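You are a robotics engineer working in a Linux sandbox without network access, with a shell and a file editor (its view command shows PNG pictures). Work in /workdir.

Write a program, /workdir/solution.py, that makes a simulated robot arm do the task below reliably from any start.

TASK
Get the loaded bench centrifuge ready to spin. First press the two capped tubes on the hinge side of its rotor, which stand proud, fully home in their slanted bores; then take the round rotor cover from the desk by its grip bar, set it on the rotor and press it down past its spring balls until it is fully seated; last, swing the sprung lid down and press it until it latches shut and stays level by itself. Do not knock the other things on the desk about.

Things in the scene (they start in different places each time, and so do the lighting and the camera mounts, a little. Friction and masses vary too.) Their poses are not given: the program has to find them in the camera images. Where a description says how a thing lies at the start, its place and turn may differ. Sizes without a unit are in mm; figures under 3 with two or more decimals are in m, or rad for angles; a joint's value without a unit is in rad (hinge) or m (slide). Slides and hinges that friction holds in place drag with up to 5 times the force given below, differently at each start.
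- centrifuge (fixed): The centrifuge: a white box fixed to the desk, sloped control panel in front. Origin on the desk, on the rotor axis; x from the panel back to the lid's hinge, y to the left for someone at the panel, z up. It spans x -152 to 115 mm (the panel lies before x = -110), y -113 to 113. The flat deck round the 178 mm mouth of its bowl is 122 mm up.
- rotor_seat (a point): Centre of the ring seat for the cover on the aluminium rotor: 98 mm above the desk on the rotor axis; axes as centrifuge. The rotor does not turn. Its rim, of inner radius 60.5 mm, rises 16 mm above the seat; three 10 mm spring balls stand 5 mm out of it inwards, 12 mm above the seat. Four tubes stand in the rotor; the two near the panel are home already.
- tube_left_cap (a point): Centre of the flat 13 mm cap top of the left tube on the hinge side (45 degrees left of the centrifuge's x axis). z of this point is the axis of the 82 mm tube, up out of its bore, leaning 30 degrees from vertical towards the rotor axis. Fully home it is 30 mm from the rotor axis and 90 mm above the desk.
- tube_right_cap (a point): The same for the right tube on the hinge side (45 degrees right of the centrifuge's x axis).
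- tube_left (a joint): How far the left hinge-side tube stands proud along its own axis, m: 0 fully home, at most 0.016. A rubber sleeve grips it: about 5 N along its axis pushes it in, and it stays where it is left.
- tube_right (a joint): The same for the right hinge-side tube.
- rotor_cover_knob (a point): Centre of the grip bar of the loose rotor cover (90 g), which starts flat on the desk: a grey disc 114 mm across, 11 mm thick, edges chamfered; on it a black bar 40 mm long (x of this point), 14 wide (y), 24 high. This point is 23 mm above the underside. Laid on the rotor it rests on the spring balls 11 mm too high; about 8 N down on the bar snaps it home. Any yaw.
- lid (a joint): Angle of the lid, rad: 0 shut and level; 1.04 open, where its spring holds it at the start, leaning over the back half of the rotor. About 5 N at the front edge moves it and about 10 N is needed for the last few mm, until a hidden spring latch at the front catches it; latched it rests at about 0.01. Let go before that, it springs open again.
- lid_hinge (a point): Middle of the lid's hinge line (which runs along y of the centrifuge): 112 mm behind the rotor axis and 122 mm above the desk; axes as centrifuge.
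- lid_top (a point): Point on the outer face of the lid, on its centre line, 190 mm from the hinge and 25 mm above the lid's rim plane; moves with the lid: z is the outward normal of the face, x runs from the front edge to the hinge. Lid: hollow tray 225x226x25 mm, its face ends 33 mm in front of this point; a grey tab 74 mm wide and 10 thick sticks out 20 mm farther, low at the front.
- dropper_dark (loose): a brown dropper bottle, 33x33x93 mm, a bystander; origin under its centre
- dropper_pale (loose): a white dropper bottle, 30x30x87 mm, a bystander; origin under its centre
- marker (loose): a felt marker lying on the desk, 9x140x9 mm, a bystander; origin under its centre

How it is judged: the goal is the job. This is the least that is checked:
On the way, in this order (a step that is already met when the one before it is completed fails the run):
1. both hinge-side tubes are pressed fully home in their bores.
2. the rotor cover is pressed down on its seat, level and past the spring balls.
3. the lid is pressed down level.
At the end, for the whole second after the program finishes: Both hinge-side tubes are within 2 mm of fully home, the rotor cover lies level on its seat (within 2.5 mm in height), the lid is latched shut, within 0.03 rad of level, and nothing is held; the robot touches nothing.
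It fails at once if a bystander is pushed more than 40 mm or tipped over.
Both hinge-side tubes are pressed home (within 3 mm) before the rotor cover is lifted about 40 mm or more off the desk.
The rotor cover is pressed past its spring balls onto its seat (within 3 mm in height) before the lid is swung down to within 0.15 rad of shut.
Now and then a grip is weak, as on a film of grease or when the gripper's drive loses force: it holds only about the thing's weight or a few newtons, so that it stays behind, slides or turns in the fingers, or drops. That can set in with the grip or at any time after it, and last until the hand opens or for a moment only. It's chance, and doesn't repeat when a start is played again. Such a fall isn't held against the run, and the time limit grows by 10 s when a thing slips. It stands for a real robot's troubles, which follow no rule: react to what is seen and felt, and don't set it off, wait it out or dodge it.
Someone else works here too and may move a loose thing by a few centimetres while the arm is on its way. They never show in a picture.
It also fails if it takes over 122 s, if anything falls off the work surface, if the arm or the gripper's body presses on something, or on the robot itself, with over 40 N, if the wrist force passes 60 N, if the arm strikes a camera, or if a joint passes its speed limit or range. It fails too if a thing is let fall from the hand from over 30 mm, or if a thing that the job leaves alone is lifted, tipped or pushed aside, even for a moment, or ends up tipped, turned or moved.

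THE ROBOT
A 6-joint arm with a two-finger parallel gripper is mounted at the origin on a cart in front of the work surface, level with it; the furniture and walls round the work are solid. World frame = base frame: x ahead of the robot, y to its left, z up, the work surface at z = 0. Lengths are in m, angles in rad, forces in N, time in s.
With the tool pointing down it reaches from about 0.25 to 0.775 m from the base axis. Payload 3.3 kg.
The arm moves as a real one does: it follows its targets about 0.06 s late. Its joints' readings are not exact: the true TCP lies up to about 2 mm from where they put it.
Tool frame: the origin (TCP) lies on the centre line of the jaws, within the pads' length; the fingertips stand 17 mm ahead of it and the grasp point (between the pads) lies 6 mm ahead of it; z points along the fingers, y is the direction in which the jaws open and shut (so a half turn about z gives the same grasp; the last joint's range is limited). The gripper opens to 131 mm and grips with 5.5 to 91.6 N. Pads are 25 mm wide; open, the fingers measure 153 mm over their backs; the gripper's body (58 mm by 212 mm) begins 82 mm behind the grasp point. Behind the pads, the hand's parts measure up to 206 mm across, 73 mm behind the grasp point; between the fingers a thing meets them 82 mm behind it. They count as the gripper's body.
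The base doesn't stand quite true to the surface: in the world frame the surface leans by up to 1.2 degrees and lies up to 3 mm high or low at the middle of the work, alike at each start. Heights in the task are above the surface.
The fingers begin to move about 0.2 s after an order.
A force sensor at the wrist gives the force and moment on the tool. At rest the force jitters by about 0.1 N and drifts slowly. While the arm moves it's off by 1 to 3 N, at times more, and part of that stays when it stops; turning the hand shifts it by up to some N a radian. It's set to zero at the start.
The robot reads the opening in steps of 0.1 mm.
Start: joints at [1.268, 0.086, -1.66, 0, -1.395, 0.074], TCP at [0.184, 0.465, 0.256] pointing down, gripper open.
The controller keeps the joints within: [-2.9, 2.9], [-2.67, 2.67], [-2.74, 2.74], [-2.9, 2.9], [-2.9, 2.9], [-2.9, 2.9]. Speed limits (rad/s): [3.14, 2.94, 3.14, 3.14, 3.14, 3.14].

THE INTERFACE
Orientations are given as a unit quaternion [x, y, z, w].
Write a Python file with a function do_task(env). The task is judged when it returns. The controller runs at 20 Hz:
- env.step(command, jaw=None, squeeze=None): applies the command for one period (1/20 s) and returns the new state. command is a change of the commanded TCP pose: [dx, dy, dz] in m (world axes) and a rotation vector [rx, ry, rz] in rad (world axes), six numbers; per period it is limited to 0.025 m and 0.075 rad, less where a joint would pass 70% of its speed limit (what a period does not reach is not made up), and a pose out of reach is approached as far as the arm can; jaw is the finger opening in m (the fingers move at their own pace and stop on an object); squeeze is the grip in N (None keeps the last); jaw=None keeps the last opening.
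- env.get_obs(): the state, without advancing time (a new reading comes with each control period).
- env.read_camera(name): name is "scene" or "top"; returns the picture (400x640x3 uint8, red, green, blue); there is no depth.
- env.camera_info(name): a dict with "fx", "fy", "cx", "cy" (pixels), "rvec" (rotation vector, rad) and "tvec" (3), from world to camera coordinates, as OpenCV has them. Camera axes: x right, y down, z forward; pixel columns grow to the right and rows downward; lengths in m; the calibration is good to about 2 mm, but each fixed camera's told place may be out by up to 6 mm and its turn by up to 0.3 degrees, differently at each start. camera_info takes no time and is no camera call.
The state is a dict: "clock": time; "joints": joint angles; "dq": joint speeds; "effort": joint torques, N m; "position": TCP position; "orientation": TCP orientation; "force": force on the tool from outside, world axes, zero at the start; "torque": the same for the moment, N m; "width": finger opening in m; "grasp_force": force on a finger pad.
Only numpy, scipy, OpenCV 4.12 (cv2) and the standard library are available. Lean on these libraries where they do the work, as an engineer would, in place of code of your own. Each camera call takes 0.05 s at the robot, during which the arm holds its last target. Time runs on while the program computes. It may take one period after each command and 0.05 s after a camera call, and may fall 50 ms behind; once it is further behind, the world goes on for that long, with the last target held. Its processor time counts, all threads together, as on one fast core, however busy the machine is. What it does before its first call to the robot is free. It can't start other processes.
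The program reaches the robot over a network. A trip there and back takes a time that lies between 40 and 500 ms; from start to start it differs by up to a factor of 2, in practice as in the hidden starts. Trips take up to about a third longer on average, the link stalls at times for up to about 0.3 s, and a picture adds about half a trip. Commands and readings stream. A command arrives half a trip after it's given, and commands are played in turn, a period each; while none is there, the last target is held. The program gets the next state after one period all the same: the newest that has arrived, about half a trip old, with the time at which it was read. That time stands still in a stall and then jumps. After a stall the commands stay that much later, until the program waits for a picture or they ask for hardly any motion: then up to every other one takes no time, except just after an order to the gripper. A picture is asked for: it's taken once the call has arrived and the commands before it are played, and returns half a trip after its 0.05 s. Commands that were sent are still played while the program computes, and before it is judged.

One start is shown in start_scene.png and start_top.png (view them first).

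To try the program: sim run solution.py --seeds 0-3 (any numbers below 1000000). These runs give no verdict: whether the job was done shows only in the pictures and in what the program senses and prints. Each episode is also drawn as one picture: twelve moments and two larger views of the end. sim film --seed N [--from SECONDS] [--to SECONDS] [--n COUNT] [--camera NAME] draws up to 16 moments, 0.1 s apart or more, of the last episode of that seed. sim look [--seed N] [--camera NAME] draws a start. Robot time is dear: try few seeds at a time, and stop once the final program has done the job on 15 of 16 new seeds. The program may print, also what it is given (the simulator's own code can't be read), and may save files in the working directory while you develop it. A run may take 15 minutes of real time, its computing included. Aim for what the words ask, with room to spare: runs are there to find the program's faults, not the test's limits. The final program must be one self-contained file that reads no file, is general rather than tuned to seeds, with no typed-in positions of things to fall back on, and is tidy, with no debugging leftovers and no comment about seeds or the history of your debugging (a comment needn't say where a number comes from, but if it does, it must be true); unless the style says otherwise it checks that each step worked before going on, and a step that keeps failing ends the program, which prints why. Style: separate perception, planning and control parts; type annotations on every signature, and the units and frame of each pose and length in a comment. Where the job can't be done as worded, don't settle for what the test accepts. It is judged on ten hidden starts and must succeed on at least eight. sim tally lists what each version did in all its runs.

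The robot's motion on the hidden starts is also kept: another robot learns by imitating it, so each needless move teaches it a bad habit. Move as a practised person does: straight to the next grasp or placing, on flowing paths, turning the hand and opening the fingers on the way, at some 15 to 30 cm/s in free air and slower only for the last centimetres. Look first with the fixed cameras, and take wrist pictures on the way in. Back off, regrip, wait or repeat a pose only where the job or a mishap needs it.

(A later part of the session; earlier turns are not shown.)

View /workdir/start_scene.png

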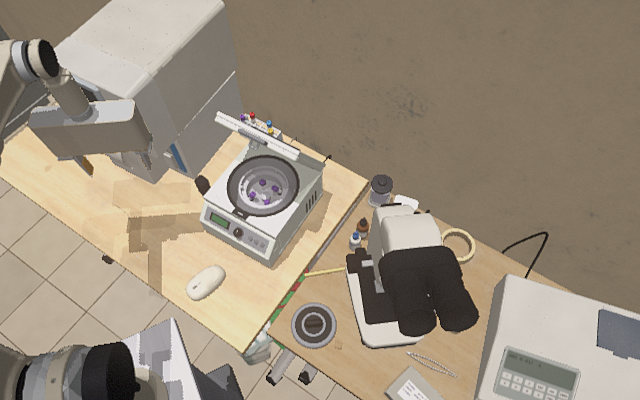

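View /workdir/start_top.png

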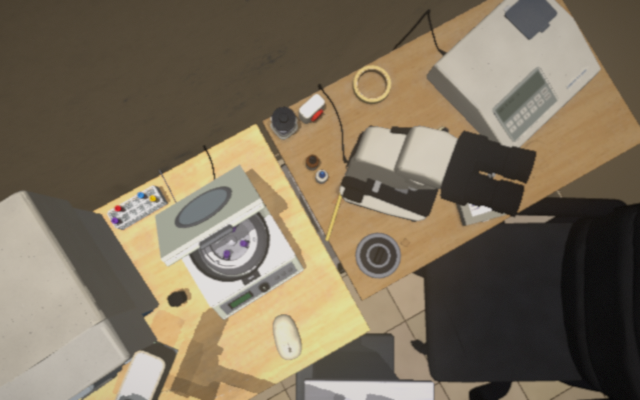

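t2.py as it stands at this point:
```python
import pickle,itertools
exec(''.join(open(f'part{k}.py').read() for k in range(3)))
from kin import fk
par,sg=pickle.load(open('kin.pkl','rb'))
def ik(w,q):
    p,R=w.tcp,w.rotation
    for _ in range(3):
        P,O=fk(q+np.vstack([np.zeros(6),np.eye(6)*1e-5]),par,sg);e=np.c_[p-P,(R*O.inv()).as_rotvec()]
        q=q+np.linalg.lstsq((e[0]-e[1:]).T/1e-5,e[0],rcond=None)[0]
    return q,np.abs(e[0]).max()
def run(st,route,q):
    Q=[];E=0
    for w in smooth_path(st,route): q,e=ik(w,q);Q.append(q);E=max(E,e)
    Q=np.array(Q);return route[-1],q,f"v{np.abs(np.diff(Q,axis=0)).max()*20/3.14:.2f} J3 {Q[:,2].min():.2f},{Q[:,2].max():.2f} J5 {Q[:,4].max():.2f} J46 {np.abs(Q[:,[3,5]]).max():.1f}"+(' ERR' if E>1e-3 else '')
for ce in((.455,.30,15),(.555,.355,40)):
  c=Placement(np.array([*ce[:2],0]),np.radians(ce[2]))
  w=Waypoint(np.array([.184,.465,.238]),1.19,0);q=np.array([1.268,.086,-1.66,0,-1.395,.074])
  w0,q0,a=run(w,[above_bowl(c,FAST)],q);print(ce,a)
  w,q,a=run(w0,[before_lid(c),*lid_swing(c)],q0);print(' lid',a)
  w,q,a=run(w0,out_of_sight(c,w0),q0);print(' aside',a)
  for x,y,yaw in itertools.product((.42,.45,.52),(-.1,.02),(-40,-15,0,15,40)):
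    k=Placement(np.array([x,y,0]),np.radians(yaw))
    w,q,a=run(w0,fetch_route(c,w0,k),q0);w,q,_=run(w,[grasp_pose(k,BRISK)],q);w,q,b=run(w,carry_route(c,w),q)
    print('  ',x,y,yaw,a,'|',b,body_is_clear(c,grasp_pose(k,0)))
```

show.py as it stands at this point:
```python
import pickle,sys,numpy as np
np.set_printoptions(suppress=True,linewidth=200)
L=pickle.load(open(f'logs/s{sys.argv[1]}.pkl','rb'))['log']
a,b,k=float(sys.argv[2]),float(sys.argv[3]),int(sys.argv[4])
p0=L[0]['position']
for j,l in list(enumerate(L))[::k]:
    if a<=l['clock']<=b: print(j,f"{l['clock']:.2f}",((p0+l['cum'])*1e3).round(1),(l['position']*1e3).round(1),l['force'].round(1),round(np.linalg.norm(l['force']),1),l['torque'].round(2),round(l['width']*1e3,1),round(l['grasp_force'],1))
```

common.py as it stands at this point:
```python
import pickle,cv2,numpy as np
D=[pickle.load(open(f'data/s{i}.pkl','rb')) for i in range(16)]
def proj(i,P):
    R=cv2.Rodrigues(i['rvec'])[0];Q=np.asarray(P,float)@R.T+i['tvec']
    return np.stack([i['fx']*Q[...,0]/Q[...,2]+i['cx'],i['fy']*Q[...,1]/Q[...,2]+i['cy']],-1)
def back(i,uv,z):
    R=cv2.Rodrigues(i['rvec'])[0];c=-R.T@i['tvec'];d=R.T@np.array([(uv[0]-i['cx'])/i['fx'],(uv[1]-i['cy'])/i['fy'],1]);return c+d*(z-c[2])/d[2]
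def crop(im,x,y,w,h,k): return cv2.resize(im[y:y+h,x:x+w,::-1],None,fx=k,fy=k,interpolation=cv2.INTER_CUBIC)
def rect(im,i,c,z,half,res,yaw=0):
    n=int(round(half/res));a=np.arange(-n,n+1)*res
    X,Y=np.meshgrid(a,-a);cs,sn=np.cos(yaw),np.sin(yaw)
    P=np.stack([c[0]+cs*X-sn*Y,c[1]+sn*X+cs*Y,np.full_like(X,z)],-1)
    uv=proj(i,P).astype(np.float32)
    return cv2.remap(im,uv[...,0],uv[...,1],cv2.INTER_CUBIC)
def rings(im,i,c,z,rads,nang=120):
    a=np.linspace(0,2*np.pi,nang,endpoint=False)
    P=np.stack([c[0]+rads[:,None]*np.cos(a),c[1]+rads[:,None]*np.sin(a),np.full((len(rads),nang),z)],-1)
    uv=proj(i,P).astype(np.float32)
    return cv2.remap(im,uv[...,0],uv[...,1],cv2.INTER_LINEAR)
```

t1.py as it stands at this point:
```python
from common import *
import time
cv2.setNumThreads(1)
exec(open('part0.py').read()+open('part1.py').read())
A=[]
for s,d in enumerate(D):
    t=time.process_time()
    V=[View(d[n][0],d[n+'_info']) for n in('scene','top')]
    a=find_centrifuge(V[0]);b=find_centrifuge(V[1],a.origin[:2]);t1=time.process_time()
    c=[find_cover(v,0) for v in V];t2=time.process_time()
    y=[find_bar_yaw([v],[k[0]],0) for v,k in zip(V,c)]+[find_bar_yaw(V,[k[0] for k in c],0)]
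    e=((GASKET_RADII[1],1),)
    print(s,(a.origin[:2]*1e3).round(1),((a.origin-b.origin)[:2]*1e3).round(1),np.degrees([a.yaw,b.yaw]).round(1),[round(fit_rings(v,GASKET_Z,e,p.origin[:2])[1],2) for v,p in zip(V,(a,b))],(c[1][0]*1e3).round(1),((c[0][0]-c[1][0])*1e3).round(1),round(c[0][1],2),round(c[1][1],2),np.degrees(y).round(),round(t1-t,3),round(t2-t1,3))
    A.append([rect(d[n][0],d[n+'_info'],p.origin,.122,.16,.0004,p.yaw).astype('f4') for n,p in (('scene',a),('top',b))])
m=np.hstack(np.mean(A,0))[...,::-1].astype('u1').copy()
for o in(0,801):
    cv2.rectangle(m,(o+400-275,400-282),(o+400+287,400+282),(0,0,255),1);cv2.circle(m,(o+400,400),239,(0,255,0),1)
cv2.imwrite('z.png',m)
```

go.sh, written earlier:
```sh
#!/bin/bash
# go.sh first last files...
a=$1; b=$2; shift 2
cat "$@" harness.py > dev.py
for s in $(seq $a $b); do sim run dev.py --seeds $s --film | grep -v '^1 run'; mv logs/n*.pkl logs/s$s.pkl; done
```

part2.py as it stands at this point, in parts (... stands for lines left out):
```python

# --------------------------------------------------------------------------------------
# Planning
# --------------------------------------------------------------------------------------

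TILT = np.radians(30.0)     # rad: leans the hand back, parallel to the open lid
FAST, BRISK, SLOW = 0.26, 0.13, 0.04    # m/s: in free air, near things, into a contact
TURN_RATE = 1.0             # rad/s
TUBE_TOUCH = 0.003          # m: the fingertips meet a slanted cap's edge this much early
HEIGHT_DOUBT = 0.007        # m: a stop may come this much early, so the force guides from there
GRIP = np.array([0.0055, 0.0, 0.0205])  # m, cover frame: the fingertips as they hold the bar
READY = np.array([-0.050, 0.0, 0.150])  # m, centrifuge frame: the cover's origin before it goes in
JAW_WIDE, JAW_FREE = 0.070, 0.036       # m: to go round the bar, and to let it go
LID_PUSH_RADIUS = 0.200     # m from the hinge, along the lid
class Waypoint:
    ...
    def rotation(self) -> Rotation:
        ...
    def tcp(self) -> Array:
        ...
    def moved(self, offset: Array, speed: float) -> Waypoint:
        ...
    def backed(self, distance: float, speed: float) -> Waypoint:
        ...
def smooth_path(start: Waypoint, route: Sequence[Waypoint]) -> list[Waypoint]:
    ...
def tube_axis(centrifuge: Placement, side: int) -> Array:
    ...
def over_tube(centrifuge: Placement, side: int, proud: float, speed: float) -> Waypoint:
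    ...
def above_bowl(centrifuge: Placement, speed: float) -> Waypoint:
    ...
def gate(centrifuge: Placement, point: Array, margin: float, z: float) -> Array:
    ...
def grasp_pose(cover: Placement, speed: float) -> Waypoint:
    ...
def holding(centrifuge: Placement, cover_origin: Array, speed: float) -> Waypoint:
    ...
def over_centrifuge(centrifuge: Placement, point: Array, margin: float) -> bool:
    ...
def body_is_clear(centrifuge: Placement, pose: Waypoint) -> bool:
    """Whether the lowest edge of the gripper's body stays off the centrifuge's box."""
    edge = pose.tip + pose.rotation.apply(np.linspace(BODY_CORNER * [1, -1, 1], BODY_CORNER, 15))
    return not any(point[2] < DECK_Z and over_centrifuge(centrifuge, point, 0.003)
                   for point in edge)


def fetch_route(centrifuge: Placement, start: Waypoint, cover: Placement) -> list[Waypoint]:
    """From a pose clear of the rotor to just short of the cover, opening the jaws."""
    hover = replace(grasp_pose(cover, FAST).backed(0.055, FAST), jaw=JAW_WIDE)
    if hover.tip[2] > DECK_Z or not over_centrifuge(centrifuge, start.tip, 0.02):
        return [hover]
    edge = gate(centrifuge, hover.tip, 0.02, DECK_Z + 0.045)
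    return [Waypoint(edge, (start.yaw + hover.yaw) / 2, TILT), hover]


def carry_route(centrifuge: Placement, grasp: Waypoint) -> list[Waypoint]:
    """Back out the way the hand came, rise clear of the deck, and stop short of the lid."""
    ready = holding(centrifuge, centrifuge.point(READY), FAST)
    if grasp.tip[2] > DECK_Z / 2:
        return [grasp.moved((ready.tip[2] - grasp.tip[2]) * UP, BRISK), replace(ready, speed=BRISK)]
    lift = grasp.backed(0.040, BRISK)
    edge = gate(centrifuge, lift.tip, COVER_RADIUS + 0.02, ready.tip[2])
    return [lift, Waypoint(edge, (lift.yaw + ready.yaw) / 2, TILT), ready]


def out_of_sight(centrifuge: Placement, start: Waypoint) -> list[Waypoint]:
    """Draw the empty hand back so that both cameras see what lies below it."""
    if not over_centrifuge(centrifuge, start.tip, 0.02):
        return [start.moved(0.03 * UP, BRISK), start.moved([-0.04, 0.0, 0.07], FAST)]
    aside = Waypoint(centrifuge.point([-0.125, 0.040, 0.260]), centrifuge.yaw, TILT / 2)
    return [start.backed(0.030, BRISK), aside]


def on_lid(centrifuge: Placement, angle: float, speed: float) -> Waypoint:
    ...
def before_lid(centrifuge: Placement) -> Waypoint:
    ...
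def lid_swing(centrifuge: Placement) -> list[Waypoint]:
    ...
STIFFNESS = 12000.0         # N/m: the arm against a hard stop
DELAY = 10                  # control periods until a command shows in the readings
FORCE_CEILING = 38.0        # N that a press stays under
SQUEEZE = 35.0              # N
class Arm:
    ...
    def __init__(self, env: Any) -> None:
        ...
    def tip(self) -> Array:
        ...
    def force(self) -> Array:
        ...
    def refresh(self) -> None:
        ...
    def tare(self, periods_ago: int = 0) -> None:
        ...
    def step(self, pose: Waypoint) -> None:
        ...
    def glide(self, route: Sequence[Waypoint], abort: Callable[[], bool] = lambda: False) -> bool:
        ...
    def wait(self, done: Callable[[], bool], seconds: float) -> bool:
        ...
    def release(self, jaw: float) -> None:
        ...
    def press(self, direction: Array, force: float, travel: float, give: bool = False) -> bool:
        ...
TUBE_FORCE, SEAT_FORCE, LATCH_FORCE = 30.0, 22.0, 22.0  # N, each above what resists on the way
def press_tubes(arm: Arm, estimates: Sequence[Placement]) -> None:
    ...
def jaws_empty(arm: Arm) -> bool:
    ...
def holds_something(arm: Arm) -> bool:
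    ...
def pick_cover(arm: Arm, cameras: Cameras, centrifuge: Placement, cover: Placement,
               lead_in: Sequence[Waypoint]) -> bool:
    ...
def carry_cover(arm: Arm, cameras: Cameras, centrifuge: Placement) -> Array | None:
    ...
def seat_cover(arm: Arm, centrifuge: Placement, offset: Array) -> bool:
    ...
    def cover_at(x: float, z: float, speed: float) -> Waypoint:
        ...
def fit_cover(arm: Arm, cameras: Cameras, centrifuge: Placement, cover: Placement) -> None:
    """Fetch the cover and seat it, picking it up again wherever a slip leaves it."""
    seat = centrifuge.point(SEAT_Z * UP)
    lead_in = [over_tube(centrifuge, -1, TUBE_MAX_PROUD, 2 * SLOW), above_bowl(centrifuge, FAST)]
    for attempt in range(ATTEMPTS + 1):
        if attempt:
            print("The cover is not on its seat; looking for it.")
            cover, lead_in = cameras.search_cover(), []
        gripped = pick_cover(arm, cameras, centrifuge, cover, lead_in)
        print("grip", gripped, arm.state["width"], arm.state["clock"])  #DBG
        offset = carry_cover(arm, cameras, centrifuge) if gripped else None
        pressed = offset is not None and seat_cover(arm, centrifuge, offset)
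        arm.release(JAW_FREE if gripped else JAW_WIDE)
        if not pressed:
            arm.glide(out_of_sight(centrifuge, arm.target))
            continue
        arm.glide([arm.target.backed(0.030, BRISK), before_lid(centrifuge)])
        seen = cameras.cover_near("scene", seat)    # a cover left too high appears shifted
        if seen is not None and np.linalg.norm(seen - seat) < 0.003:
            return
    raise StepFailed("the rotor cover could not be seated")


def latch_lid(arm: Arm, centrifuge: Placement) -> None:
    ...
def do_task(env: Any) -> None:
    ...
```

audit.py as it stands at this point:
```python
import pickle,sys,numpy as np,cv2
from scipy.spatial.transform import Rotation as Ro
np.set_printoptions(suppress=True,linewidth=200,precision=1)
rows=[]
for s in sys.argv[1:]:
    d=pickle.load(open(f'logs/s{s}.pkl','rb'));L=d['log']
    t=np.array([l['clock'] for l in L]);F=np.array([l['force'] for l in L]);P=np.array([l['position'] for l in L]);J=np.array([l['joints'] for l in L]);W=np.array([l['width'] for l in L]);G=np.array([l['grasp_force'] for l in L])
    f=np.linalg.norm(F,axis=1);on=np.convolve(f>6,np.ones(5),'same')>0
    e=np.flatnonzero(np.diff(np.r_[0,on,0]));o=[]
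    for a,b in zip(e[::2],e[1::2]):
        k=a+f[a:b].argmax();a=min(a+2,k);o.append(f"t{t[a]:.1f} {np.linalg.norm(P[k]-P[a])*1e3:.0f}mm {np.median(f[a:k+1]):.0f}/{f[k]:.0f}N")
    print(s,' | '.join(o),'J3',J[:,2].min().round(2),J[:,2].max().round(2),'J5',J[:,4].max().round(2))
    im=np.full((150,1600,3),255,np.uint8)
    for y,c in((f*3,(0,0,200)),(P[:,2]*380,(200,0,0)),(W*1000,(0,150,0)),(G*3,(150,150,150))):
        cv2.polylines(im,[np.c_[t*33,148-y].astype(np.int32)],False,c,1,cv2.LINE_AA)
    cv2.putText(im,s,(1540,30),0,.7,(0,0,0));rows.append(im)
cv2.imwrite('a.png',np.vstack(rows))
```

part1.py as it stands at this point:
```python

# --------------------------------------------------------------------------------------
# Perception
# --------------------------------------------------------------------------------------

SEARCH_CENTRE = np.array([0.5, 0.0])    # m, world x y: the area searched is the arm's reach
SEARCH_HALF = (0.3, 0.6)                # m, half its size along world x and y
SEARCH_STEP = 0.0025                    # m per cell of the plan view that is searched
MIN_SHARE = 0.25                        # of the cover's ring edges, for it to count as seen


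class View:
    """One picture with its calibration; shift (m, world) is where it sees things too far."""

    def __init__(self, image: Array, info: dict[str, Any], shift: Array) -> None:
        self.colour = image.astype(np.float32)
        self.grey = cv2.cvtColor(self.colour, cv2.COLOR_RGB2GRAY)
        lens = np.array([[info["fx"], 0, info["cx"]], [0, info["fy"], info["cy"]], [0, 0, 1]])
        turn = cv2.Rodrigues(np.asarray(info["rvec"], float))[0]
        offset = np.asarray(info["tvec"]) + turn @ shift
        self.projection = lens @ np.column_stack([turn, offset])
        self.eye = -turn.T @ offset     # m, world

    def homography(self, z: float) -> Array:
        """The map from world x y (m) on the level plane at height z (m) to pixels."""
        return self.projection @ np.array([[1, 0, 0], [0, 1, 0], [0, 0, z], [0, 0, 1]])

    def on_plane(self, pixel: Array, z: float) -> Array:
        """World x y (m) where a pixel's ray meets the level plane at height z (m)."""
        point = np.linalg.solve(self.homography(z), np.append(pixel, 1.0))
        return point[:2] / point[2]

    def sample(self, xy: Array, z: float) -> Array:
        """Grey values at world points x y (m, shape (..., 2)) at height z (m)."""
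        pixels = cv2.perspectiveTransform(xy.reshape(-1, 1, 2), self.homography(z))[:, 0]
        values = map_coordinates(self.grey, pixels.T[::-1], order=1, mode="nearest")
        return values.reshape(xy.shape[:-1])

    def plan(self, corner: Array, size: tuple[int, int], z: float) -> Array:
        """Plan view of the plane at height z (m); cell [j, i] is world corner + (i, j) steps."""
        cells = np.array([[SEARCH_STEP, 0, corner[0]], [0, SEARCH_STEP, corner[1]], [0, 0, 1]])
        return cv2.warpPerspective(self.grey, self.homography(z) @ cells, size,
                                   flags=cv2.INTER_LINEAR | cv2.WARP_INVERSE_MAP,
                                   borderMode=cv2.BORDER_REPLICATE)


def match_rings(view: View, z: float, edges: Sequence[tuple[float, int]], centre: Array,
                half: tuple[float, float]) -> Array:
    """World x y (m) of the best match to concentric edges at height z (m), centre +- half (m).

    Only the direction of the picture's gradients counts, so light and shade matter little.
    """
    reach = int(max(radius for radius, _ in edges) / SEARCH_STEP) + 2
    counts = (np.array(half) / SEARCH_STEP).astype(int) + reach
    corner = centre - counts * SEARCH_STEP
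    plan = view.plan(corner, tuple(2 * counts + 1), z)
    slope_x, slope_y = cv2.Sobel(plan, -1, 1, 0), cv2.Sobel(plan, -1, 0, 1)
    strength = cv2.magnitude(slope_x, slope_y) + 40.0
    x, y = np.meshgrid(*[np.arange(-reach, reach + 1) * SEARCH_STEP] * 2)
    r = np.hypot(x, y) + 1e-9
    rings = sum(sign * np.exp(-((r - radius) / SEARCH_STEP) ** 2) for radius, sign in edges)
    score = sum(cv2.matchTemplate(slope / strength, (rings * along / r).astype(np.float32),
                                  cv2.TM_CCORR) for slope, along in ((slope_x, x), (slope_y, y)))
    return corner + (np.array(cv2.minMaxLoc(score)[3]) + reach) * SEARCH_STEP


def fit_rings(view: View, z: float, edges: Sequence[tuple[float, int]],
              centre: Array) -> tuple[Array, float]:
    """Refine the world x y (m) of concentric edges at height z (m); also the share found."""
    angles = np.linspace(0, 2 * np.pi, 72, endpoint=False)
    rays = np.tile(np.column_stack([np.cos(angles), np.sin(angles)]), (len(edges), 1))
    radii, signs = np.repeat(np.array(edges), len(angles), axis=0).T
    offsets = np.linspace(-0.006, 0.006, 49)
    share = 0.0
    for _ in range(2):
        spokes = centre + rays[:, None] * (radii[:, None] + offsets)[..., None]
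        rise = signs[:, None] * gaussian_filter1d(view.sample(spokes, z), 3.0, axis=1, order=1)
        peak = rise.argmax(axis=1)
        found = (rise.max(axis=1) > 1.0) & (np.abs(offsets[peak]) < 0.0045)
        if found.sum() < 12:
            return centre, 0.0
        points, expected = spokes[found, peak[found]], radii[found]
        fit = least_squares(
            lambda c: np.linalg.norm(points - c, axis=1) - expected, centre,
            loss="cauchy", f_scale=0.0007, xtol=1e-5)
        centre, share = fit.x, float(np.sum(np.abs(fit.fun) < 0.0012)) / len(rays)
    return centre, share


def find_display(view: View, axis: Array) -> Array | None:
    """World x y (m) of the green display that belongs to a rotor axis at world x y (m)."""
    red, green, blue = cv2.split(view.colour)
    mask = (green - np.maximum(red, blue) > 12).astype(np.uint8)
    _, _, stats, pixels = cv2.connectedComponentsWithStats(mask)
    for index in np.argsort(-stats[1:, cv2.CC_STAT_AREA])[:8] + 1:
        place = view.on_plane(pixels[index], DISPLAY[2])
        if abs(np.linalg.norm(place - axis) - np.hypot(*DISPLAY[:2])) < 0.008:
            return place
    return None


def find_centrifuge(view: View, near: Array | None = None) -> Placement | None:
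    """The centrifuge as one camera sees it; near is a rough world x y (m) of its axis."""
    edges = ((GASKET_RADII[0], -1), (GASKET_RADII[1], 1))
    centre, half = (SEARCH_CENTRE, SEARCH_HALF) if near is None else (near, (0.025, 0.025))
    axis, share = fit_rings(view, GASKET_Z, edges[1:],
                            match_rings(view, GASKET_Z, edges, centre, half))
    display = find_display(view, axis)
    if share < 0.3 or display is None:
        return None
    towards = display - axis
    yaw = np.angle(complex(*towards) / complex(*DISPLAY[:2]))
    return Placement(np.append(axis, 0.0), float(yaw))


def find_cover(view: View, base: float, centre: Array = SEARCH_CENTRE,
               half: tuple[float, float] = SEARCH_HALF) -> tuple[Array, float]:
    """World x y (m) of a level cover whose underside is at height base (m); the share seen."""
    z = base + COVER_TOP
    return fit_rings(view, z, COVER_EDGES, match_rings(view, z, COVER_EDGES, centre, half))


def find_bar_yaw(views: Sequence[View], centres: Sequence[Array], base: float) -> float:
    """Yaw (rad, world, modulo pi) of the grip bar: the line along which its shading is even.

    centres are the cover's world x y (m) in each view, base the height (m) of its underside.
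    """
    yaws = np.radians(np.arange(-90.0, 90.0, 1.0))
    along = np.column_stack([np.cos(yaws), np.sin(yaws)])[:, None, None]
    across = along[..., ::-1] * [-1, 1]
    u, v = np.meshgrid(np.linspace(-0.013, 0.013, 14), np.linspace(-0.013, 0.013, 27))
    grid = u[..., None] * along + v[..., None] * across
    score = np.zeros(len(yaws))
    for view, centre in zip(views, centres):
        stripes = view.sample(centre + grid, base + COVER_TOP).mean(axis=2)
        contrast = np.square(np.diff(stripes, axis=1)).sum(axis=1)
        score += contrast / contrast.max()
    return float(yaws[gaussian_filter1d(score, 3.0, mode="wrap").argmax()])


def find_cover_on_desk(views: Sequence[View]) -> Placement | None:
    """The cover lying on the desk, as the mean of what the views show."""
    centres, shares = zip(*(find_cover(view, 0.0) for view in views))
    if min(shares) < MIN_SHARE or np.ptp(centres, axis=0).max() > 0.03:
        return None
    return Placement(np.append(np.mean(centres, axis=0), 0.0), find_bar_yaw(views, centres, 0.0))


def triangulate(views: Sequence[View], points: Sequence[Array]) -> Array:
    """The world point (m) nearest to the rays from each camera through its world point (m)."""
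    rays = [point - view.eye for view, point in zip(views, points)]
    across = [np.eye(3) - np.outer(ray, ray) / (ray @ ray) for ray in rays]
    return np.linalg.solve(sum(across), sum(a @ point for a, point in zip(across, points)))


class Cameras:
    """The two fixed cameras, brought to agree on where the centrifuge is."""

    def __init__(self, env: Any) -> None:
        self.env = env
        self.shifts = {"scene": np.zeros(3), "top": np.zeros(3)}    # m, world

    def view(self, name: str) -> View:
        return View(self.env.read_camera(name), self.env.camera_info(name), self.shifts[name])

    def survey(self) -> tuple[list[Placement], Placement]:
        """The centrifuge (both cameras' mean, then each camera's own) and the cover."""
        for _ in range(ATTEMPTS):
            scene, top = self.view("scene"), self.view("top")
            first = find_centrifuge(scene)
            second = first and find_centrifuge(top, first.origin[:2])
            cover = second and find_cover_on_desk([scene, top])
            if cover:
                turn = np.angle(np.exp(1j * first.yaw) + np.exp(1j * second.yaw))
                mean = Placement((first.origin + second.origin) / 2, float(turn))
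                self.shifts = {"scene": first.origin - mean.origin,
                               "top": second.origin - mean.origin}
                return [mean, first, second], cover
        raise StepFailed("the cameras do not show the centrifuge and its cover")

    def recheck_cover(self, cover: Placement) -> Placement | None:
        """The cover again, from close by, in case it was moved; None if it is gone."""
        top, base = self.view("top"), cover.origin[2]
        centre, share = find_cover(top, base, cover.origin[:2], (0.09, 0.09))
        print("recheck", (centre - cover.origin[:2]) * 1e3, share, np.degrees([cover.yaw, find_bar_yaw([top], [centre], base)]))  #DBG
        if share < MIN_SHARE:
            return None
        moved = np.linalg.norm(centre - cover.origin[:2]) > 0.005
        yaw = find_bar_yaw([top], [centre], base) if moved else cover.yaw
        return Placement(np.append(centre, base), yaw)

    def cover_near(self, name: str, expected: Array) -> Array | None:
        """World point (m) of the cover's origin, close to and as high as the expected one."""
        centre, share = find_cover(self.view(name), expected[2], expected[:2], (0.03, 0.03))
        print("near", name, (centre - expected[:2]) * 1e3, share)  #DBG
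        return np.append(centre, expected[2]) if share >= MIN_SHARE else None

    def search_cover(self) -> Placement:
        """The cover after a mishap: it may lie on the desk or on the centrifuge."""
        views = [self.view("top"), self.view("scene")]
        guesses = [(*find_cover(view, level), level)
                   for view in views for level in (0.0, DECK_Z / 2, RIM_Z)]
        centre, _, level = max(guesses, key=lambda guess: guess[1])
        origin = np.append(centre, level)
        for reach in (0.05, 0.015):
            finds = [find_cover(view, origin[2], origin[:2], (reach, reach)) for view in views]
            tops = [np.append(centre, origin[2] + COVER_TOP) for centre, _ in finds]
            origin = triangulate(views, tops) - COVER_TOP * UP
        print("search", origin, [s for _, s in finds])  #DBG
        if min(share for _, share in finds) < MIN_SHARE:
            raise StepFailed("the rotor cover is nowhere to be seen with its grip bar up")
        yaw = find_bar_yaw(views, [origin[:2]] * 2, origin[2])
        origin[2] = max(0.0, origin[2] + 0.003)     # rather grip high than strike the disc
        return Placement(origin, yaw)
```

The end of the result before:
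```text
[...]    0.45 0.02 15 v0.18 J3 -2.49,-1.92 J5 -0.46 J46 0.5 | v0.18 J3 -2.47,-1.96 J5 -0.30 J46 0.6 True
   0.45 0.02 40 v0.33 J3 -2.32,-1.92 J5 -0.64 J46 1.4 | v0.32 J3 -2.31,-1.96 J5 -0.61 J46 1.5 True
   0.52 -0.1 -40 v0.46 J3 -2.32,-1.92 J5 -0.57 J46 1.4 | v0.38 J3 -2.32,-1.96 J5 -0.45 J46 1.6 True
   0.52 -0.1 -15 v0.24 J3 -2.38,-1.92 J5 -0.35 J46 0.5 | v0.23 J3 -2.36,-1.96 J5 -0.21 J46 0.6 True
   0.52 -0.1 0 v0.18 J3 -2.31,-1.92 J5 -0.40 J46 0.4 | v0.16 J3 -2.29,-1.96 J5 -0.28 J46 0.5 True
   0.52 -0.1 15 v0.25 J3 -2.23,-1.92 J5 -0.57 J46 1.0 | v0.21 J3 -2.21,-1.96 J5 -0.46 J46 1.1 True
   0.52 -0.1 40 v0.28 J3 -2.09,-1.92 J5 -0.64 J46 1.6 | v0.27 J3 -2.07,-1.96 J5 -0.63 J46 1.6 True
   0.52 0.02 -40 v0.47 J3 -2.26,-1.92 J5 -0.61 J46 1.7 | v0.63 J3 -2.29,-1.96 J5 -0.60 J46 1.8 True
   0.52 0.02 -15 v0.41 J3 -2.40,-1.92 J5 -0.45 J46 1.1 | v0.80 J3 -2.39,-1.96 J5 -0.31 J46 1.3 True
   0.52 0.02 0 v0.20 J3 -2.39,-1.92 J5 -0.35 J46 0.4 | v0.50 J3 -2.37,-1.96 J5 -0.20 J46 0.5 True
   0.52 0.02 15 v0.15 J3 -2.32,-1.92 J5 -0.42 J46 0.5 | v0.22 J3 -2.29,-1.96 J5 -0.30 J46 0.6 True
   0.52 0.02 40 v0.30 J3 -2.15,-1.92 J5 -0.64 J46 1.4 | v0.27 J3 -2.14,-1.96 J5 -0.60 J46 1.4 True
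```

```bash
cd /workdir; python3 - <<'E'
s=open('part2.py').read()
def rep(a,b):
    global s
    assert s.count(a)==1,a
    s=s.replace(a,b)
rep('''def fetch_route(''','''def via(start: Waypoint, tip: Array, end: Waypoint) -> Waypoint:
    """A pose at tip (m, world) between two others, such that the hand turns evenly."""
    before, after = np.linalg.norm(tip - start.tip), np.linalg.norm(end.tip - tip)
    share = before / (before + after)
    return Waypoint(tip, start.yaw + share * (end.yaw - start.yaw),
                    start.tilt + share * (end.tilt - start.tilt))


def fetch_route(''')
rep('[Waypoint(edge, (start.yaw + hover.yaw) / 2, TILT), hover]','[via(start, edge, hover), hover]')
rep('Waypoint(edge, (lift.yaw + ready.yaw) / 2, TILT)','via(lift, edge, ready)')
rep('TURN_RATE = 1.0 ','TURN_RATE = 0.8 ')
rep('0.26, 0.13, 0.04','0.24, 0.13, 0.04')
open('part2.py','w').write(s)
E
python3 t2.py | grep -E 'v0\.[6-9]|v1|ERR|^\('; ./go.sh 14 15 part0.py part1.py part2.py;  ./go.sh 1 1 part0.py part1.py part2.py; python3 audit.py 14 15 1
```

```text
(0.455, 0.3, 15) v0.30 J3 -2.22,-1.66 J5 -0.72 J46 0.9
   0.42 0.02 40 v0.61 J3 -2.41,-2.22 J5 -0.67 J46 1.4 | v0.62 J3 -2.40,-2.26 J5 -0.62 J46 1.5 True
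   0.45 0.02 40 v0.60 J3 -2.36,-2.22 J5 -0.65 J46 1.4 | v0.62 J3 -2.34,-2.26 J5 -0.61 J46 1.5 True
(0.555, 0.355, 40) v0.16 J3 -1.92,-1.66 J5 -0.64 J46 0.2
seed 14: ran (39.7 s, 0.13 s of it while the program computed)
  peaks (forces smoothed over 0.04 s; joint_speed as a share of its limit): {'wrist_N': 35.25, 'joint_speed': 0.53}
  printed:
    Placement(origin=array([0.50160683, 0.34307072, 0.        ]), yaw=0.619231409152138) Placement(origin=array([ 0.52493851, -0.06383403,  0.        ]), yaw=0.19198621771937624)
    tube left True 1.1608062413623979 5.9667
    tube right True -0.6845092271304882 9.875
    recheck [0.26947565 1.25680943] 0.7731481481481481 [11. 10.]
    grip True 0.013699 14.6167
    The cover is not on its seat; looking for it.
    search [ 0.51949075 -0.05588292 -0.00652798] [0.875, 0.7083333333333334]
    recheck [-0.29903194  0.83303629] 0.8888888888888888 [25.  9.]
    grip True 0.013699 20.475
    near top [-5.15200475  3.35927143] 0.4537037037037037
    seat True [  1.13748148   0.20064882 103.5310331 ] 28.9
    near scene [-0.40171909  0.44234511] 0.6342592592592593
    lid True -1.2380039206958404 37.1333
    after 0.0 [0.0272485  0.03220001 0.69670637]
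    Done: tubes home, cover seated, lid latched.
seed 14 drawn, picture: /workdir/pics/film_25_14.png
seed 15: ran (34.2 s, 0.05 s of it while the program computed)
  peaks (forces smoothed over 0.04 s; joint_speed as a share of its limit): {'wrist_N': 36.66, 'joint_speed': 0.45}
  printed:
    Placement(origin=array([0.49817843, 0.31165024, 0.        ]), yaw=0.4076181292392367) Placement(origin=array([ 0.50978568, -0.04868112,  0.        ]), yaw=0.47123889803846897)
    tube left True 0.8706664291212565 6.1917
    tube right True -0.9723764660074066 10.2833
    recheck [0.74450417 0.67269858] 0.9166666666666666 [27. 27.]
    grip True 0.013802 14.9333
    near top [-0.43975974  1.71636554] 0.5509259259259259
    seat True [ 2.03906835e+00 -8.81295031e-02  1.02339733e+02] 23.4417
    near scene [0.24233609 0.98598418] 0.7824074074074074
    lid True -1.644964310025615 31.65
    after 0.0 [0.17836436 0.25453263 0.68767058]
    Done: tubes home, cover seated, lid latched.
seed 15 drawn, picture: /workdir/pics/film_26_15.png
seed 1: ran (32.89 s, 0.06 s of it while the program computed)
  peaks (forces smoothed over 0.04 s; joint_speed as a share of its limit): {'wrist_N': 37.48, 'joint_speed': 0.44}
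  printed:
    Placement(origin=array([0.46070167, 0.34290395, 0.        ]), yaw=0.6344340170646707) Placement(origin=array([ 0.51780789, -0.00709163,  0.        ]), yaw=0.3141592653589793)
    tube left True 0.9879947304306258 5.9
    tube right True -0.024032776382399902 9.4833
    recheck [-0.51047156  1.1226165 ] 0.9398148148148148 [18. 18.]
    grip True 0.013802 14.1
    near top [-2.09086237  3.24492968] 0.5509259259259259
    seat True [ 9.32936404e-01 -7.10582615e-02  1.03510094e+02] 22.175
    near scene [-0.1912183   0.70297556] 0.7407407407407407
    lid True -1.2558502099637436 30.3583
    after 0.0 [0.71474443 0.44759094 1.63680125]
    Done: tubes home, cover seated, lid latched.
seed 1 drawn, picture: /workdir/pics/film_27_1.png
14 t3.7 11mm 12/35N | t7.5 11mm 12/34N | t26.0 2mm 8/10N | t27.4 4mm 12/33N | t34.3 18mm 9/28N J3 -2.29 -0.9 J5 -0.36
15 t3.8 11mm 13/35N | t7.9 10mm 13/38N | t20.8 2mm 10/12N | t22.0 4mm 16/34N | t28.8 22mm 10/28N J3 -2.26 -0.99 J5 -0.42
1 t3.6 11mm 13/34N | t7.4 11mm 11/39N | t14.9 0mm 6/6N | t19.4 2mm 10/11N | t21.2 3mm 22/33N | t27.2 0mm 8/8N | t27.7 19mm 8/28N J3 -2.3 -1.04 J5 -0.37
```

```bash
cd /workdir; python3 show.py 14 13.6 22 2 | cut -c1-140; sim film --seed 14 --from 14 --to 21.5 --n 12 --camera top
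python3 -c "
from common import *
P=pickle.load(open('logs/s14.pkl','rb'))['pics']
cv2.imwrite('z.png',np.hstack([rect(p[1],p[2],(.52,-.056),.011,.09,.0005)[...,::-1] for p in P[1:6]]))"
```

View /workdir/z.png

```text
246 13.67 [513.6 -64.8  50.5] [498.5 -70.1  79. ] [0.9 0.3 0. ] 0.9 [-0.15  0.59 -0.01] 70.0 0.0
248 13.76 [517.4 -64.1  43.8] [501.2 -69.9  73.2] [-0.9  0.1  0.5] 1.1 [-0.14  0.65 -0.01] 70.0 0.0
250 13.86 [520.4 -63.5  38.5] [506.3 -68.2  64.1] [ 0.3 -0.4 -0.1] 0.5 [-0.12  0.61  0.01] 70.0 0.0
252 13.95 [521.9 -63.2  35.9] [510.4 -66.8  55.2] [ 0.4  0.5 -0.7] 1.0 [-0.12  0.63  0.01] 70.0 0.0
254 14.04 [522.3 -63.2  35.2] [514.  -65.6  48.2] [ 0.4  0.8 -0.7] 1.1 [-0.12  0.64  0.01] 70.0 0.0
256 14.17 [522.3 -63.2  35.2] [518.8 -64.2  40.8] [ 0.5  0.1 -0.4] 0.7 [-0.13  0.61 -0.01] 70.0 0.0
258 14.24 [522.3 -63.2  35.2] [520.7 -63.6  37.6] [ 0.6  1.  -0.6] 1.3 [-0.14  0.63  0.  ] 70.0 0.0
260 14.38 [522.3 -63.2  35.2] [522.1 -63.   35.2] [ 0.4  0.6 -0.5] 0.8 [-0.14  0.64 -0.01] 63.6 0.0
262 14.47 [522.3 -63.2  35.2] [522.2 -63.   35.3] [ 0.2  0.5 -0.1] 0.6 [-0.12  0.63  0.  ] 44.6 0.0
264 14.56 [522.3 -63.2  35.2] [522.3 -63.   35.3] [ 0.2  0.7 -0.2] 0.7 [-0.13  0.62  0.  ] 23.6 0.0
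266 14.67 [522.2 -63.2  35.3] [522.3 -63.   35.3] [0.2 0.1 1.2] 1.3 [-0.06  0.52 -0.03] 13.7 35.0
268 14.78 [521.2 -63.4  37.1] [522.3 -63.   35.3] [0.1 0.2 1.2] 1.2 [-0.07  0.53 -0.03] 13.7 35.0
270 14.88 [518.  -64.   42.7] [522.3 -63.   35.3] [0.5 0.3 0.3] 0.7 [-0.07  0.54 -0.02] 14.0 7.7
272 14.95 [512.7 -64.9  52.2] [522.3 -63.   35.3] [0.5 0.5 0.4] 0.8 [-0.08  0.54 -0.04] 14.0 7.4
274 15.06 [507.2 -63.1  63.6] [522.3 -63.   35.5] [-0.3  0.5 -0.8] 1.0 [-0.04  0.74  0.05] 14.0 7.3
276 15.16 [503.6 -54.4  75.7] [523.3 -63.5  39.5] [ 1.2 -0.1 -1. ] 1.5 [-0.15  0.63 -0.02] 13.9 7.3
278 15.26 [502.1 -38.2  88.4] [519.2 -62.9  47. ] [ 0.4  1.  -1. ] 1.4 [-0.13  0.66  0.01] 13.1 7.2
280 15.38 [501.6 -21.2  99.7] [512.1 -62.6  59.8] [ 0.2  0.3 -0.5] 0.6 [-0.14  0.65  0.01] 1.4 0.0
282 15.47 [501.4 -13.9 104.6] [507.8 -60.4  71.4] [-0.5 -1.3  0.1] 1.4 [-0.24  0.66 -0.05] 0.4 0.0
284 15.55 [501.4 -13.9 104.6] [505.5 -51.7  82.1] [-0.1 -1.7 -0.1] 1.7 [-0.23  0.66 -0.04] 0.4 0.0
286 15.68 [501.4 -13.9 104.6] [504.5 -29.9  98.2] [0.1 1.  0.2] 1.0 [-0.1   0.63  0.02] 0.4 0.0
288 15.77 [501.4 -13.9 104.7] [504.9 -17.7 107.2] [0.1 2.3 0.9] 2.5 [-0.04  0.57  0.08] 0.4 0.0
290 15.86 [501.4 -13.9 106.7] [504.7 -13.4 109.7] [0.6 1.4 0.4] 1.6 [-0.09  0.59  0.05] 0.4 0.0
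292 15.97 [501.3 -13.9 113.2] [503.6 -13.2 108.6] [ 0.1  0.6 -0.1] 0.7 [-0.16  0.62  0.01] 0.7 0.0
294 16.03 [499.7 -13.9 124.6] [503.1 -13.1 107.8] [-0.   0.5 -0.1] 0.5 [-0.16  0.63 -0.  ] 8.3 0.0
296 16.16 [493.2 -13.9 139. ] [502.  -12.9 106.6] [0.4 0.6 0.2] 0.7 [-0.15  0.59 -0.  ] 31.7 0.0
298 16.27 [481.2 -13.9 154.3] [499.3 -12.9 106. ] [ 0.   0.8 -1.4] 1.6 [-0.18  0.65 -0.01] 35.5 0.0
300 16.38 [469.2 -13.9 166.8] [496.4 -13.1 112.9] [ 0.1  0.8 -1.9] 2.0 [-0.18  0.7  -0.01] 35.9 0.0
302 16.48 [462.9 -13.9 173.1] [494.3 -13.3 128.1] [ 1.1  0.2 -0.7] 1.3 [-0.17  0.54 -0.01] 35.9 0.0
304 16.56 [461.4 -13.9 174.5] [489.5 -13.2 143.7] [1.3 1.3 0.3] 1.9 [-0.14  0.51 -0.  ] 36.0 0.0
306 17.68 [461.4 -14.  174.4] [461.5 -13.7 175.1] [ 0.2  0.6 -0. ] 0.7 [-0.16  0.62  0.  ] 36.0 0.0
308 17.78 [462.4 -15.9 171.3] [461.5 -13.7 175.1] [ 0.3  0.5 -0.2] 0.6 [-0.16  0.64 -0.01] 36.0 0.0
310 17.85 [465.7 -21.8 161.3] [461.5 -13.7 175.1] [ 0.2  0.6 -0. ] 0.6 [-0.17  0.62  0.  ] 36.0 0.0
312 17.97 [471.3 -31.9 144.4] [461.5 -13.8 175. ] [0.3 0.9 0.1] 1.0 [-0.13  0.62  0.  ] 36.0 0.0
314 18.07 [477.9 -43.8 124.7] [460.9 -15.5 172.6] [0.8 0.7 1.2] 1.6 [-0.12  0.56  0.01] 36.0 0.0
316 18.17 [484.3 -55.2 105.6] [460.8 -18.4 164.6] [-0.3  1.6  0.5] 1.7 [-0.09  0.62  0.03] 45.4 0.0
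318 18.27 [489.1 -63.8  91.2] [465.  -27.  148.1] [-1.1  0.8  0. ] 1.3 [-0.14  0.6   0.02] 65.6 0.0
320 18.38 [491.4 -67.9  84.3] [471.1 -38.3 128.4] [-0.3 -0.3 -0.4] 0.6 [-0.22  0.59  0.  ] 69.4 0.0
322 18.48 [491.8 -68.8  82.9] [477.2 -50.  107.9] [ 0.7  0.3 -0.9] 1.1 [-0.28  0.59 -0.01] 69.9 0.0
324 19.03 [491.9 -68.7  82.7] [490.1 -68.7  81.6] [ 0.2  0.3 -0.4] 0.5 [-0.27  0.57  0.  ] 70.0 0.0
326 19.12 [492.8 -68.3  81. ] [490.9 -68.9  82.4] [ 0.1  0.6 -0.2] 0.7 [-0.29  0.56 -0.  ] 70.0 0.0
328 19.22 [495.6 -66.7  75.5] [491.3 -69.1  82.8] [ 0.1  0.5 -0.4] 0.6 [-0.29  0.58  0.  ] 70.0 0.0
330 19.32 [500.1 -64.3  66.7] [491.6 -69.2  83. ] [ 0.1  0.5 -0.3] 0.6 [-0.28  0.59  0.01] 70.0 0.0
332 19.40 [504.6 -61.9  57.9] [492.4 -69.3  83.4] [-0.2  0.3 -0.3] 0.4 [-0.3   0.61  0.01] 70.0 0.0
334 19.52 [508.6 -60.   50.3] [495.5 -68.5  82.1] [-0.4  0.2  0.7] 0.8 [-0.28  0.57 -0.01] 70.0 0.0
336 19.62 [512.1 -58.4  43.6] [499.4 -66.1  74.3] [-0.1  0.6  0.6] 0.8 [-0.28  0.57 -0.01] 70.0 0.0
338 19.73 [514.8 -57.1  38.5] [502.7 -63.1  63.4] [ 0.1  0.4 -0.8] 0.9 [-0.28  0.59  0.01] 70.0 0.0
340 19.79 [516.1 -56.5  35.9] [505.1 -61.3  56.8] [-0.2  0.7 -0.6] 0.9 [-0.28  0.59  0.01] 70.0 0.0
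342 19.90 [516.5 -56.3  35.2] [508.9 -59.2  48.5] [0.6 1.  0.4] 1.2 [-0.29  0.59  0.01] 70.0 0.0
344 20.02 [516.5 -56.3  35.2] [513.3 -57.5  41.5] [ 0.3  0.8 -0.4] 1.0 [-0.28  0.58 -0.  ] 70.0 0.0
346 20.13 [516.5 -56.3  35.2] [515.6 -56.4  36.8] [ 0.3  0.6 -0.2] 0.7 [-0.29  0.58 -0.  ] 70.0 0.0
348 20.23 [516.5 -56.3  35.2] [516.2 -56.   35.3] [ 0.3  0.4 -0.4] 0.6 [-0.29  0.59 -0.  ] 66.2 0.0
350 20.33 [516.5 -56.3  35.2] [516.4 -56.1  35.3] [0.2 0.4 0. ] 0.4 [-0.28  0.58  0.  ] 44.6 0.0
352 20.43 [516.5 -56.3  35.2] [516.5 -56.1  35.3] [0.3 0.4 0.1] 0.5 [-0.31  0.54 -0.02] 21.6 0.1
354 20.53 [516.4 -56.3  35.3] [516.6 -56.1  35.4] [-0.5  0.5  2.8] 2.9 [0.07 0.53 0.08] 13.7 35.1
356 20.60 [515.5 -56.8  37.1] [516.6 -56.1  35.4] [-0.6  0.6  2.7] 2.9 [0.07 0.55 0.08] 13.7 35.1
358 20.72 [512.6 -58.1  42.7] [516.6 -56.1  35.4] [-0.7  0.7  2.8] 3.0 [0.05 0.55 0.09] 13.7 35.1
360 20.83 [507.6 -60.3  52.2] [516.6 -56.1  35.4] [-0.7  0.7  2.7] 2.9 [0.08 0.55 0.08] 13.7 35.1
362 20.93 [502.6 -59.9  63.7] [516.7 -56.1  35.6] [-0.3  0.6 -0.1] 0.7 [-0.16  0.65  0.06] 13.7 35.0
364 21.02 [499.4 -52.   75.9] [517.4 -56.6  39. ] [ 1.   0.6 -2. ] 2.4 [-0.32  0.61 -0.01] 13.7 35.0
366 21.12 [498.2 -36.1  88.9] [513.6 -57.5  46.6] [ 0.7  1.  -2.3] 2.6 [-0.3   0.65 -0.  ] 13.7 35.0
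368 21.23 [497.9 -16.6 102.2] [507.2 -59.5  58.5] [-0.7  0.1 -1.4] 1.6 [-0.37  0.69 -0.02] 13.7 35.0
370 21.33 [497.7   3.3 115.5] [502.9 -58.3  71. ] [-0.1 -1.6 -1. ] 1.9 [-0.44  0.72 -0.07] 13.7 35.0
372 21.40 [497.6  23.1 128.8] [501.2 -52.8  79.6] [-0.5 -1.3 -1.8] 2.3 [-0.45  0.69 -0.06] 13.7 35.0
374 21.52 [497.4  43.  142.1] [500.  -32.   96.1] [ 0.5 -0.6 -1.7] 1.9 [-0.37  0.69 -0.02] 13.7 35.0
376 21.60 [497.2  62.9 155.5] [499.8 -16.7 106.3] [ 0.3  1.1 -1.5] 1.9 [-0.33  0.68 -0.  ] 13.7 35.0
378 21.72 [496.9  82.9 168.4] [499.7   7.1 122. ] [ 1.3  1.  -0.8] 1.8 [-0.33  0.61  0.01] 13.7 35.0
380 21.83 [495.7 103.6 178.5] [497.9  30.6 136. ] [ 0.6  1.3 -1.6] 2.2 [-0.34  0.62  0.01] 13.7 35.0
382 21.93 [493.  125.7 183.8] [496.   48.9 146.3] [ 0.3  0.1 -1.8] 1.8 [-0.36  0.68  0.01] 13.7 35.0
picture: /workdir/pics/part_0_14.png
```

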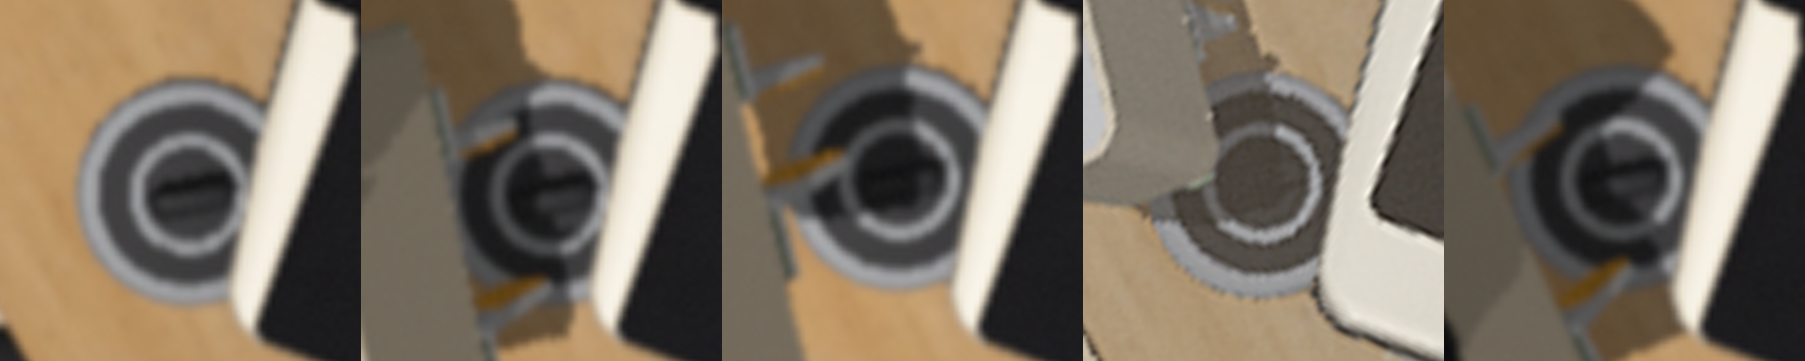

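```bash
cd /workdir; cat > t3.py <<'E'
from common import *
exec(open('part0.py').read()+open('part1.py').read())
Z=np.zeros(3)
yaws=np.radians(np.arange(-90,90,1.));along=np.c_[np.cos(yaws),np.sin(yaws)][:,None,None];across=along[...,::-1]*[-1,1]
def sc(v,c,mode):
    u,w=np.meshgrid(np.linspace(-.013,.013,14),np.linspace(-.013,.013,27));g=v.sample(c+u[...,None]*along+w[...,None]*across,.011)
    if mode==0: k=np.square(np.diff(g.mean(2),axis=1)).sum(1)
    else:
        g=np.log(g+5);d=np.diff(g,axis=1);e=np.diff(g,axis=2)/2
        if mode==1: k=np.abs(np.median(d,axis=2)).sum(1)
        if mode==2: k=np.square(np.tanh(d/.02).mean(2)).sum(1)
        if mode==3: k=np.square(np.tanh(d/.01).mean(2)).sum(1)
        if mode==4: k=np.square(np.tanh(d/.04).mean(2)).sum(1)
    k=gaussian_filter1d(k,3,mode='wrap');y=np.degrees(yaws);b=y[k.argmax()]
    return b,k[np.abs((y-b+90)%180-90)>30].max()/k.max()
for s in (1,2,3,4,5,6,7,8,14,15):
    P=pickle.load(open(f'logs/s{s}.pkl','rb'))['pics'];V=[View(p[1],p[2],Z) for p in P];k=find_cover_on_desk(V[:2])
    for j in ([0,1,2,3,4,5] if s==14 else [0,2]):
        c,_=find_cover(V[j],0,k.origin[:2],(.05,.05));print(s,j,round(np.degrees(k.yaw)),' '.join('%4.0f(%.2f)'%sc(V[j],c,m) for m in range(5)))
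E
python3 t3.py
```

```text
1 0 18   19(0.07)   19(0.30)   19(0.21)   19(0.25)   19(0.16)
1 2 18   18(0.18)   24(0.65)   17(0.22)   17(0.23)   18(0.20)
2 0 3    3(0.27)    8(0.87)    5(0.33)    5(0.33)    5(0.35)
2 2 3    3(0.10)    2(0.51)    3(0.13)    3(0.15)    3(0.12)
3 0 -7   -7(0.07)   -6(0.20)   -7(0.11)   -7(0.13)   -7(0.08)
3 2 -7   -2(0.35)   -6(0.64)   -4(0.35)   -5(0.37)   -4(0.34)
4 0 17   19(0.10)   19(0.32)   19(0.08)   18(0.11)   19(0.09)
4 2 17   16(0.08)   16(0.32)   16(0.10)   16(0.12)   16(0.09)
5 0 8    9(0.04)    8(0.22)    8(0.07)    8(0.09)    8(0.06)
5 2 8    8(0.13)    8(0.35)    7(0.15)    7(0.17)    7(0.14)
6 0 -24  -24(0.07)  -26(0.35)  -23(0.07)  -24(0.08)  -23(0.07)
6 2 -24  -24(0.12)  -25(0.37)  -25(0.14)  -25(0.16)  -25(0.13)
7 0 -18  -18(0.09)  -18(0.33)  -18(0.10)  -18(0.11)  -18(0.09)
7 2 -18  -18(0.11)  -20(0.32)  -19(0.13)  -19(0.15)  -19(0.12)
8 0 -16  -15(0.05)  -16(0.25)  -15(0.08)  -15(0.13)  -15(0.06)
8 2 -16  -15(0.12)  -17(0.36)  -16(0.16)  -16(0.19)  -16(0.14)
14 0 11   11(0.09)   11(0.35)   11(0.11)   11(0.14)   11(0.10)
14 1 11   11(0.13)    9(0.41)   10(0.16)   10(0.18)   10(0.16)
14 2 11   10(0.35)    8(0.51)   12(0.41)   12(0.43)   12(0.37)
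14 3 11   15(0.65)   13(0.76)   11(0.47)   11(0.48)   12(0.48)
14 4 11   28(0.41)   29(0.65)   29(0.62)   29(0.71)   28(0.51)
14 5 11    9(0.39)   10(0.72)   11(0.41)   11(0.45)   10(0.41)
15 0 27   27(0.04)   26(0.27)   27(0.10)   27(0.11)   27(0.08)
15 2 27   27(0.16)   26(0.45)   25(0.21)   25(0.22)   26(0.19)
```

```bash
cd /workdir; python3 - <<'E'
s=open('part1.py').read()
def rep(a,b):
    global s
    assert s.count(a)==1,a
    s=s.replace(a,b)
rep('''def find_bar_yaw(views: Sequence[View], centres: Sequence[Array], base: float) -> float:''','''def find_bar_yaw(views: Sequence[View], centres: Sequence[Array], base: float,
                 last_yaw: float | None = None) -> float:''')
rep('''the height (m) of its underside.
''','''the height (m) of its underside.
    Yaws near last_yaw (rad, world) are favoured, since a shadow's edge can pass for the bar.
''')
rep('''        stripes = view.sample(centre + grid, base + COVER_TOP).mean(axis=2)
        contrast = np.square(np.diff(stripes, axis=1)).sum(axis=1)
        score += contrast / contrast.max()
''','''        shade = np.log(view.sample(centre + grid, base + COVER_TOP) + 5.0)
        stripes = np.tanh(np.diff(shade, axis=1) / 0.04).mean(axis=2)
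        score += np.square(stripes).sum(axis=1)
    if last_yaw is not None:
        score *= 2.0 + np.cos(2 * (yaws - last_yaw))
''')
rep('[centre], base) if moved','[centre], base, cover.yaw) if moved')
rep('''search_cover(self) -> Placement:
        """The cover after a mishap: it may lie on the desk or on the centrifuge."""''','''search_cover(self, last_yaw: float) -> Placement:
        """The cover after a mishap, on the desk or the centrifuge; last_yaw (rad) is a hint."""''')
rep('* 2, origin[2])','* 2, origin[2], last_yaw)')
open('part1.py','w').write(s)
s=open('part2.py').read()
rep('cameras.search_cover()','cameras.search_cover(arm.target.yaw)')
rep('''        return [start.moved(0.03 * UP, BRISK), start.moved([-0.04, 0.0, 0.07], FAST)]
''','''        aside = Waypoint(start.tip + [-0.06, 0.0, 0.07], start.yaw, 2 * TILT / 3)
        return [start.backed(0.030, BRISK), aside]
''')
rep('''    aside = Waypoint(centrifuge.point([-0.125, 0.040, 0.260]), centrifuge.yaw, TILT / 2)
''','''    aside = Waypoint(centrifuge.point([-0.125, 0.040, 0.260]), centrifuge.yaw, TILT / 2)
''')
open('part2.py','w').write(s)
E
python3 t1.py >/dev/null 2>&1
cat > drop.py <<'E'

_step0=Arm.step; _st=dict(n=0,held=False)
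def _step(self,pose):
    if self.state['grasp_force']>20 and abs(self.state['width']-.014)<.002 and _st['n']==0 and COND: _st['n']=1; print('DROP at',pose.tip,self.state['clock'])
    if 0<_st['n']<6:
        pose=replace(pose,jaw=.022 if _st['n']<5 else 0.0); _st['n']+=1
    _step0(self,pose)
Arm.step=_step
E
sed 's/COND/pose.tip[1]>0.27/' drop.py > d1.py; ./go.sh 5 5 part0.py part1.py part2.py d1.py
```

```text
seed 5: ran (47.13 s, 0.16 s of it while the program computed)
  peaks (forces smoothed over 0.04 s; joint_speed as a share of its limit): {'wrist_N': 34.37, 'joint_speed': 0.45}
  printed:
    Placement(origin=array([0.48497328, 0.34790984, 0.        ]), yaw=0.4701342583209366) Placement(origin=array([ 0.45573627, -0.08108481,  0.        ]), yaw=0.13962634015954636)
    tube left True 1.2468303120750481 5.7833
    tube right True 0.10549018990626108 9.5333
    recheck [-1.82688602  1.6878863 ] 0.9583333333333334 [8. 7.]
    grip True 0.015759 14.2083
    The cover is not on its seat; looking for it.
    search [ 0.45513021 -0.07808434 -0.00653711] [0.9444444444444444, 0.9120370370370371]
    recheck [-2.05308187  1.47900485] 0.8379629629629629 [8. 6.]
    grip True 0.013904999999999999 19.9917
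    DROP at [0.44947885 0.27134599 0.1705    ] 22.0417
    near top [31.66211791  8.21814699] 0.14351851851851852
    The cover is not on its seat; looking for it.
    search [0.48277709 0.33626624 0.11144668] [0.5972222222222222, 0.39351851851851855]
    recheck [-0.59167737 -0.25131226] 0.5046296296296297 [36. 37.]
    grip True 0.015862 28.1083
    near top [ 3.45187189 -1.47216455] 0.3425925925925926
    seat True [ -2.02034677  -1.58490237 101.38607381] 36.5083
    near scene [-0.31399581  0.44045786] 0.8055555555555556
    lid True -1.0503185219274958 44.6417
    after 0.0 [1.4724401  0.95921061 0.44539977]
    Done: tubes home, cover seated, lid latched.
seed 5 drawn, picture: /workdir/pics/film_28_5.png
```

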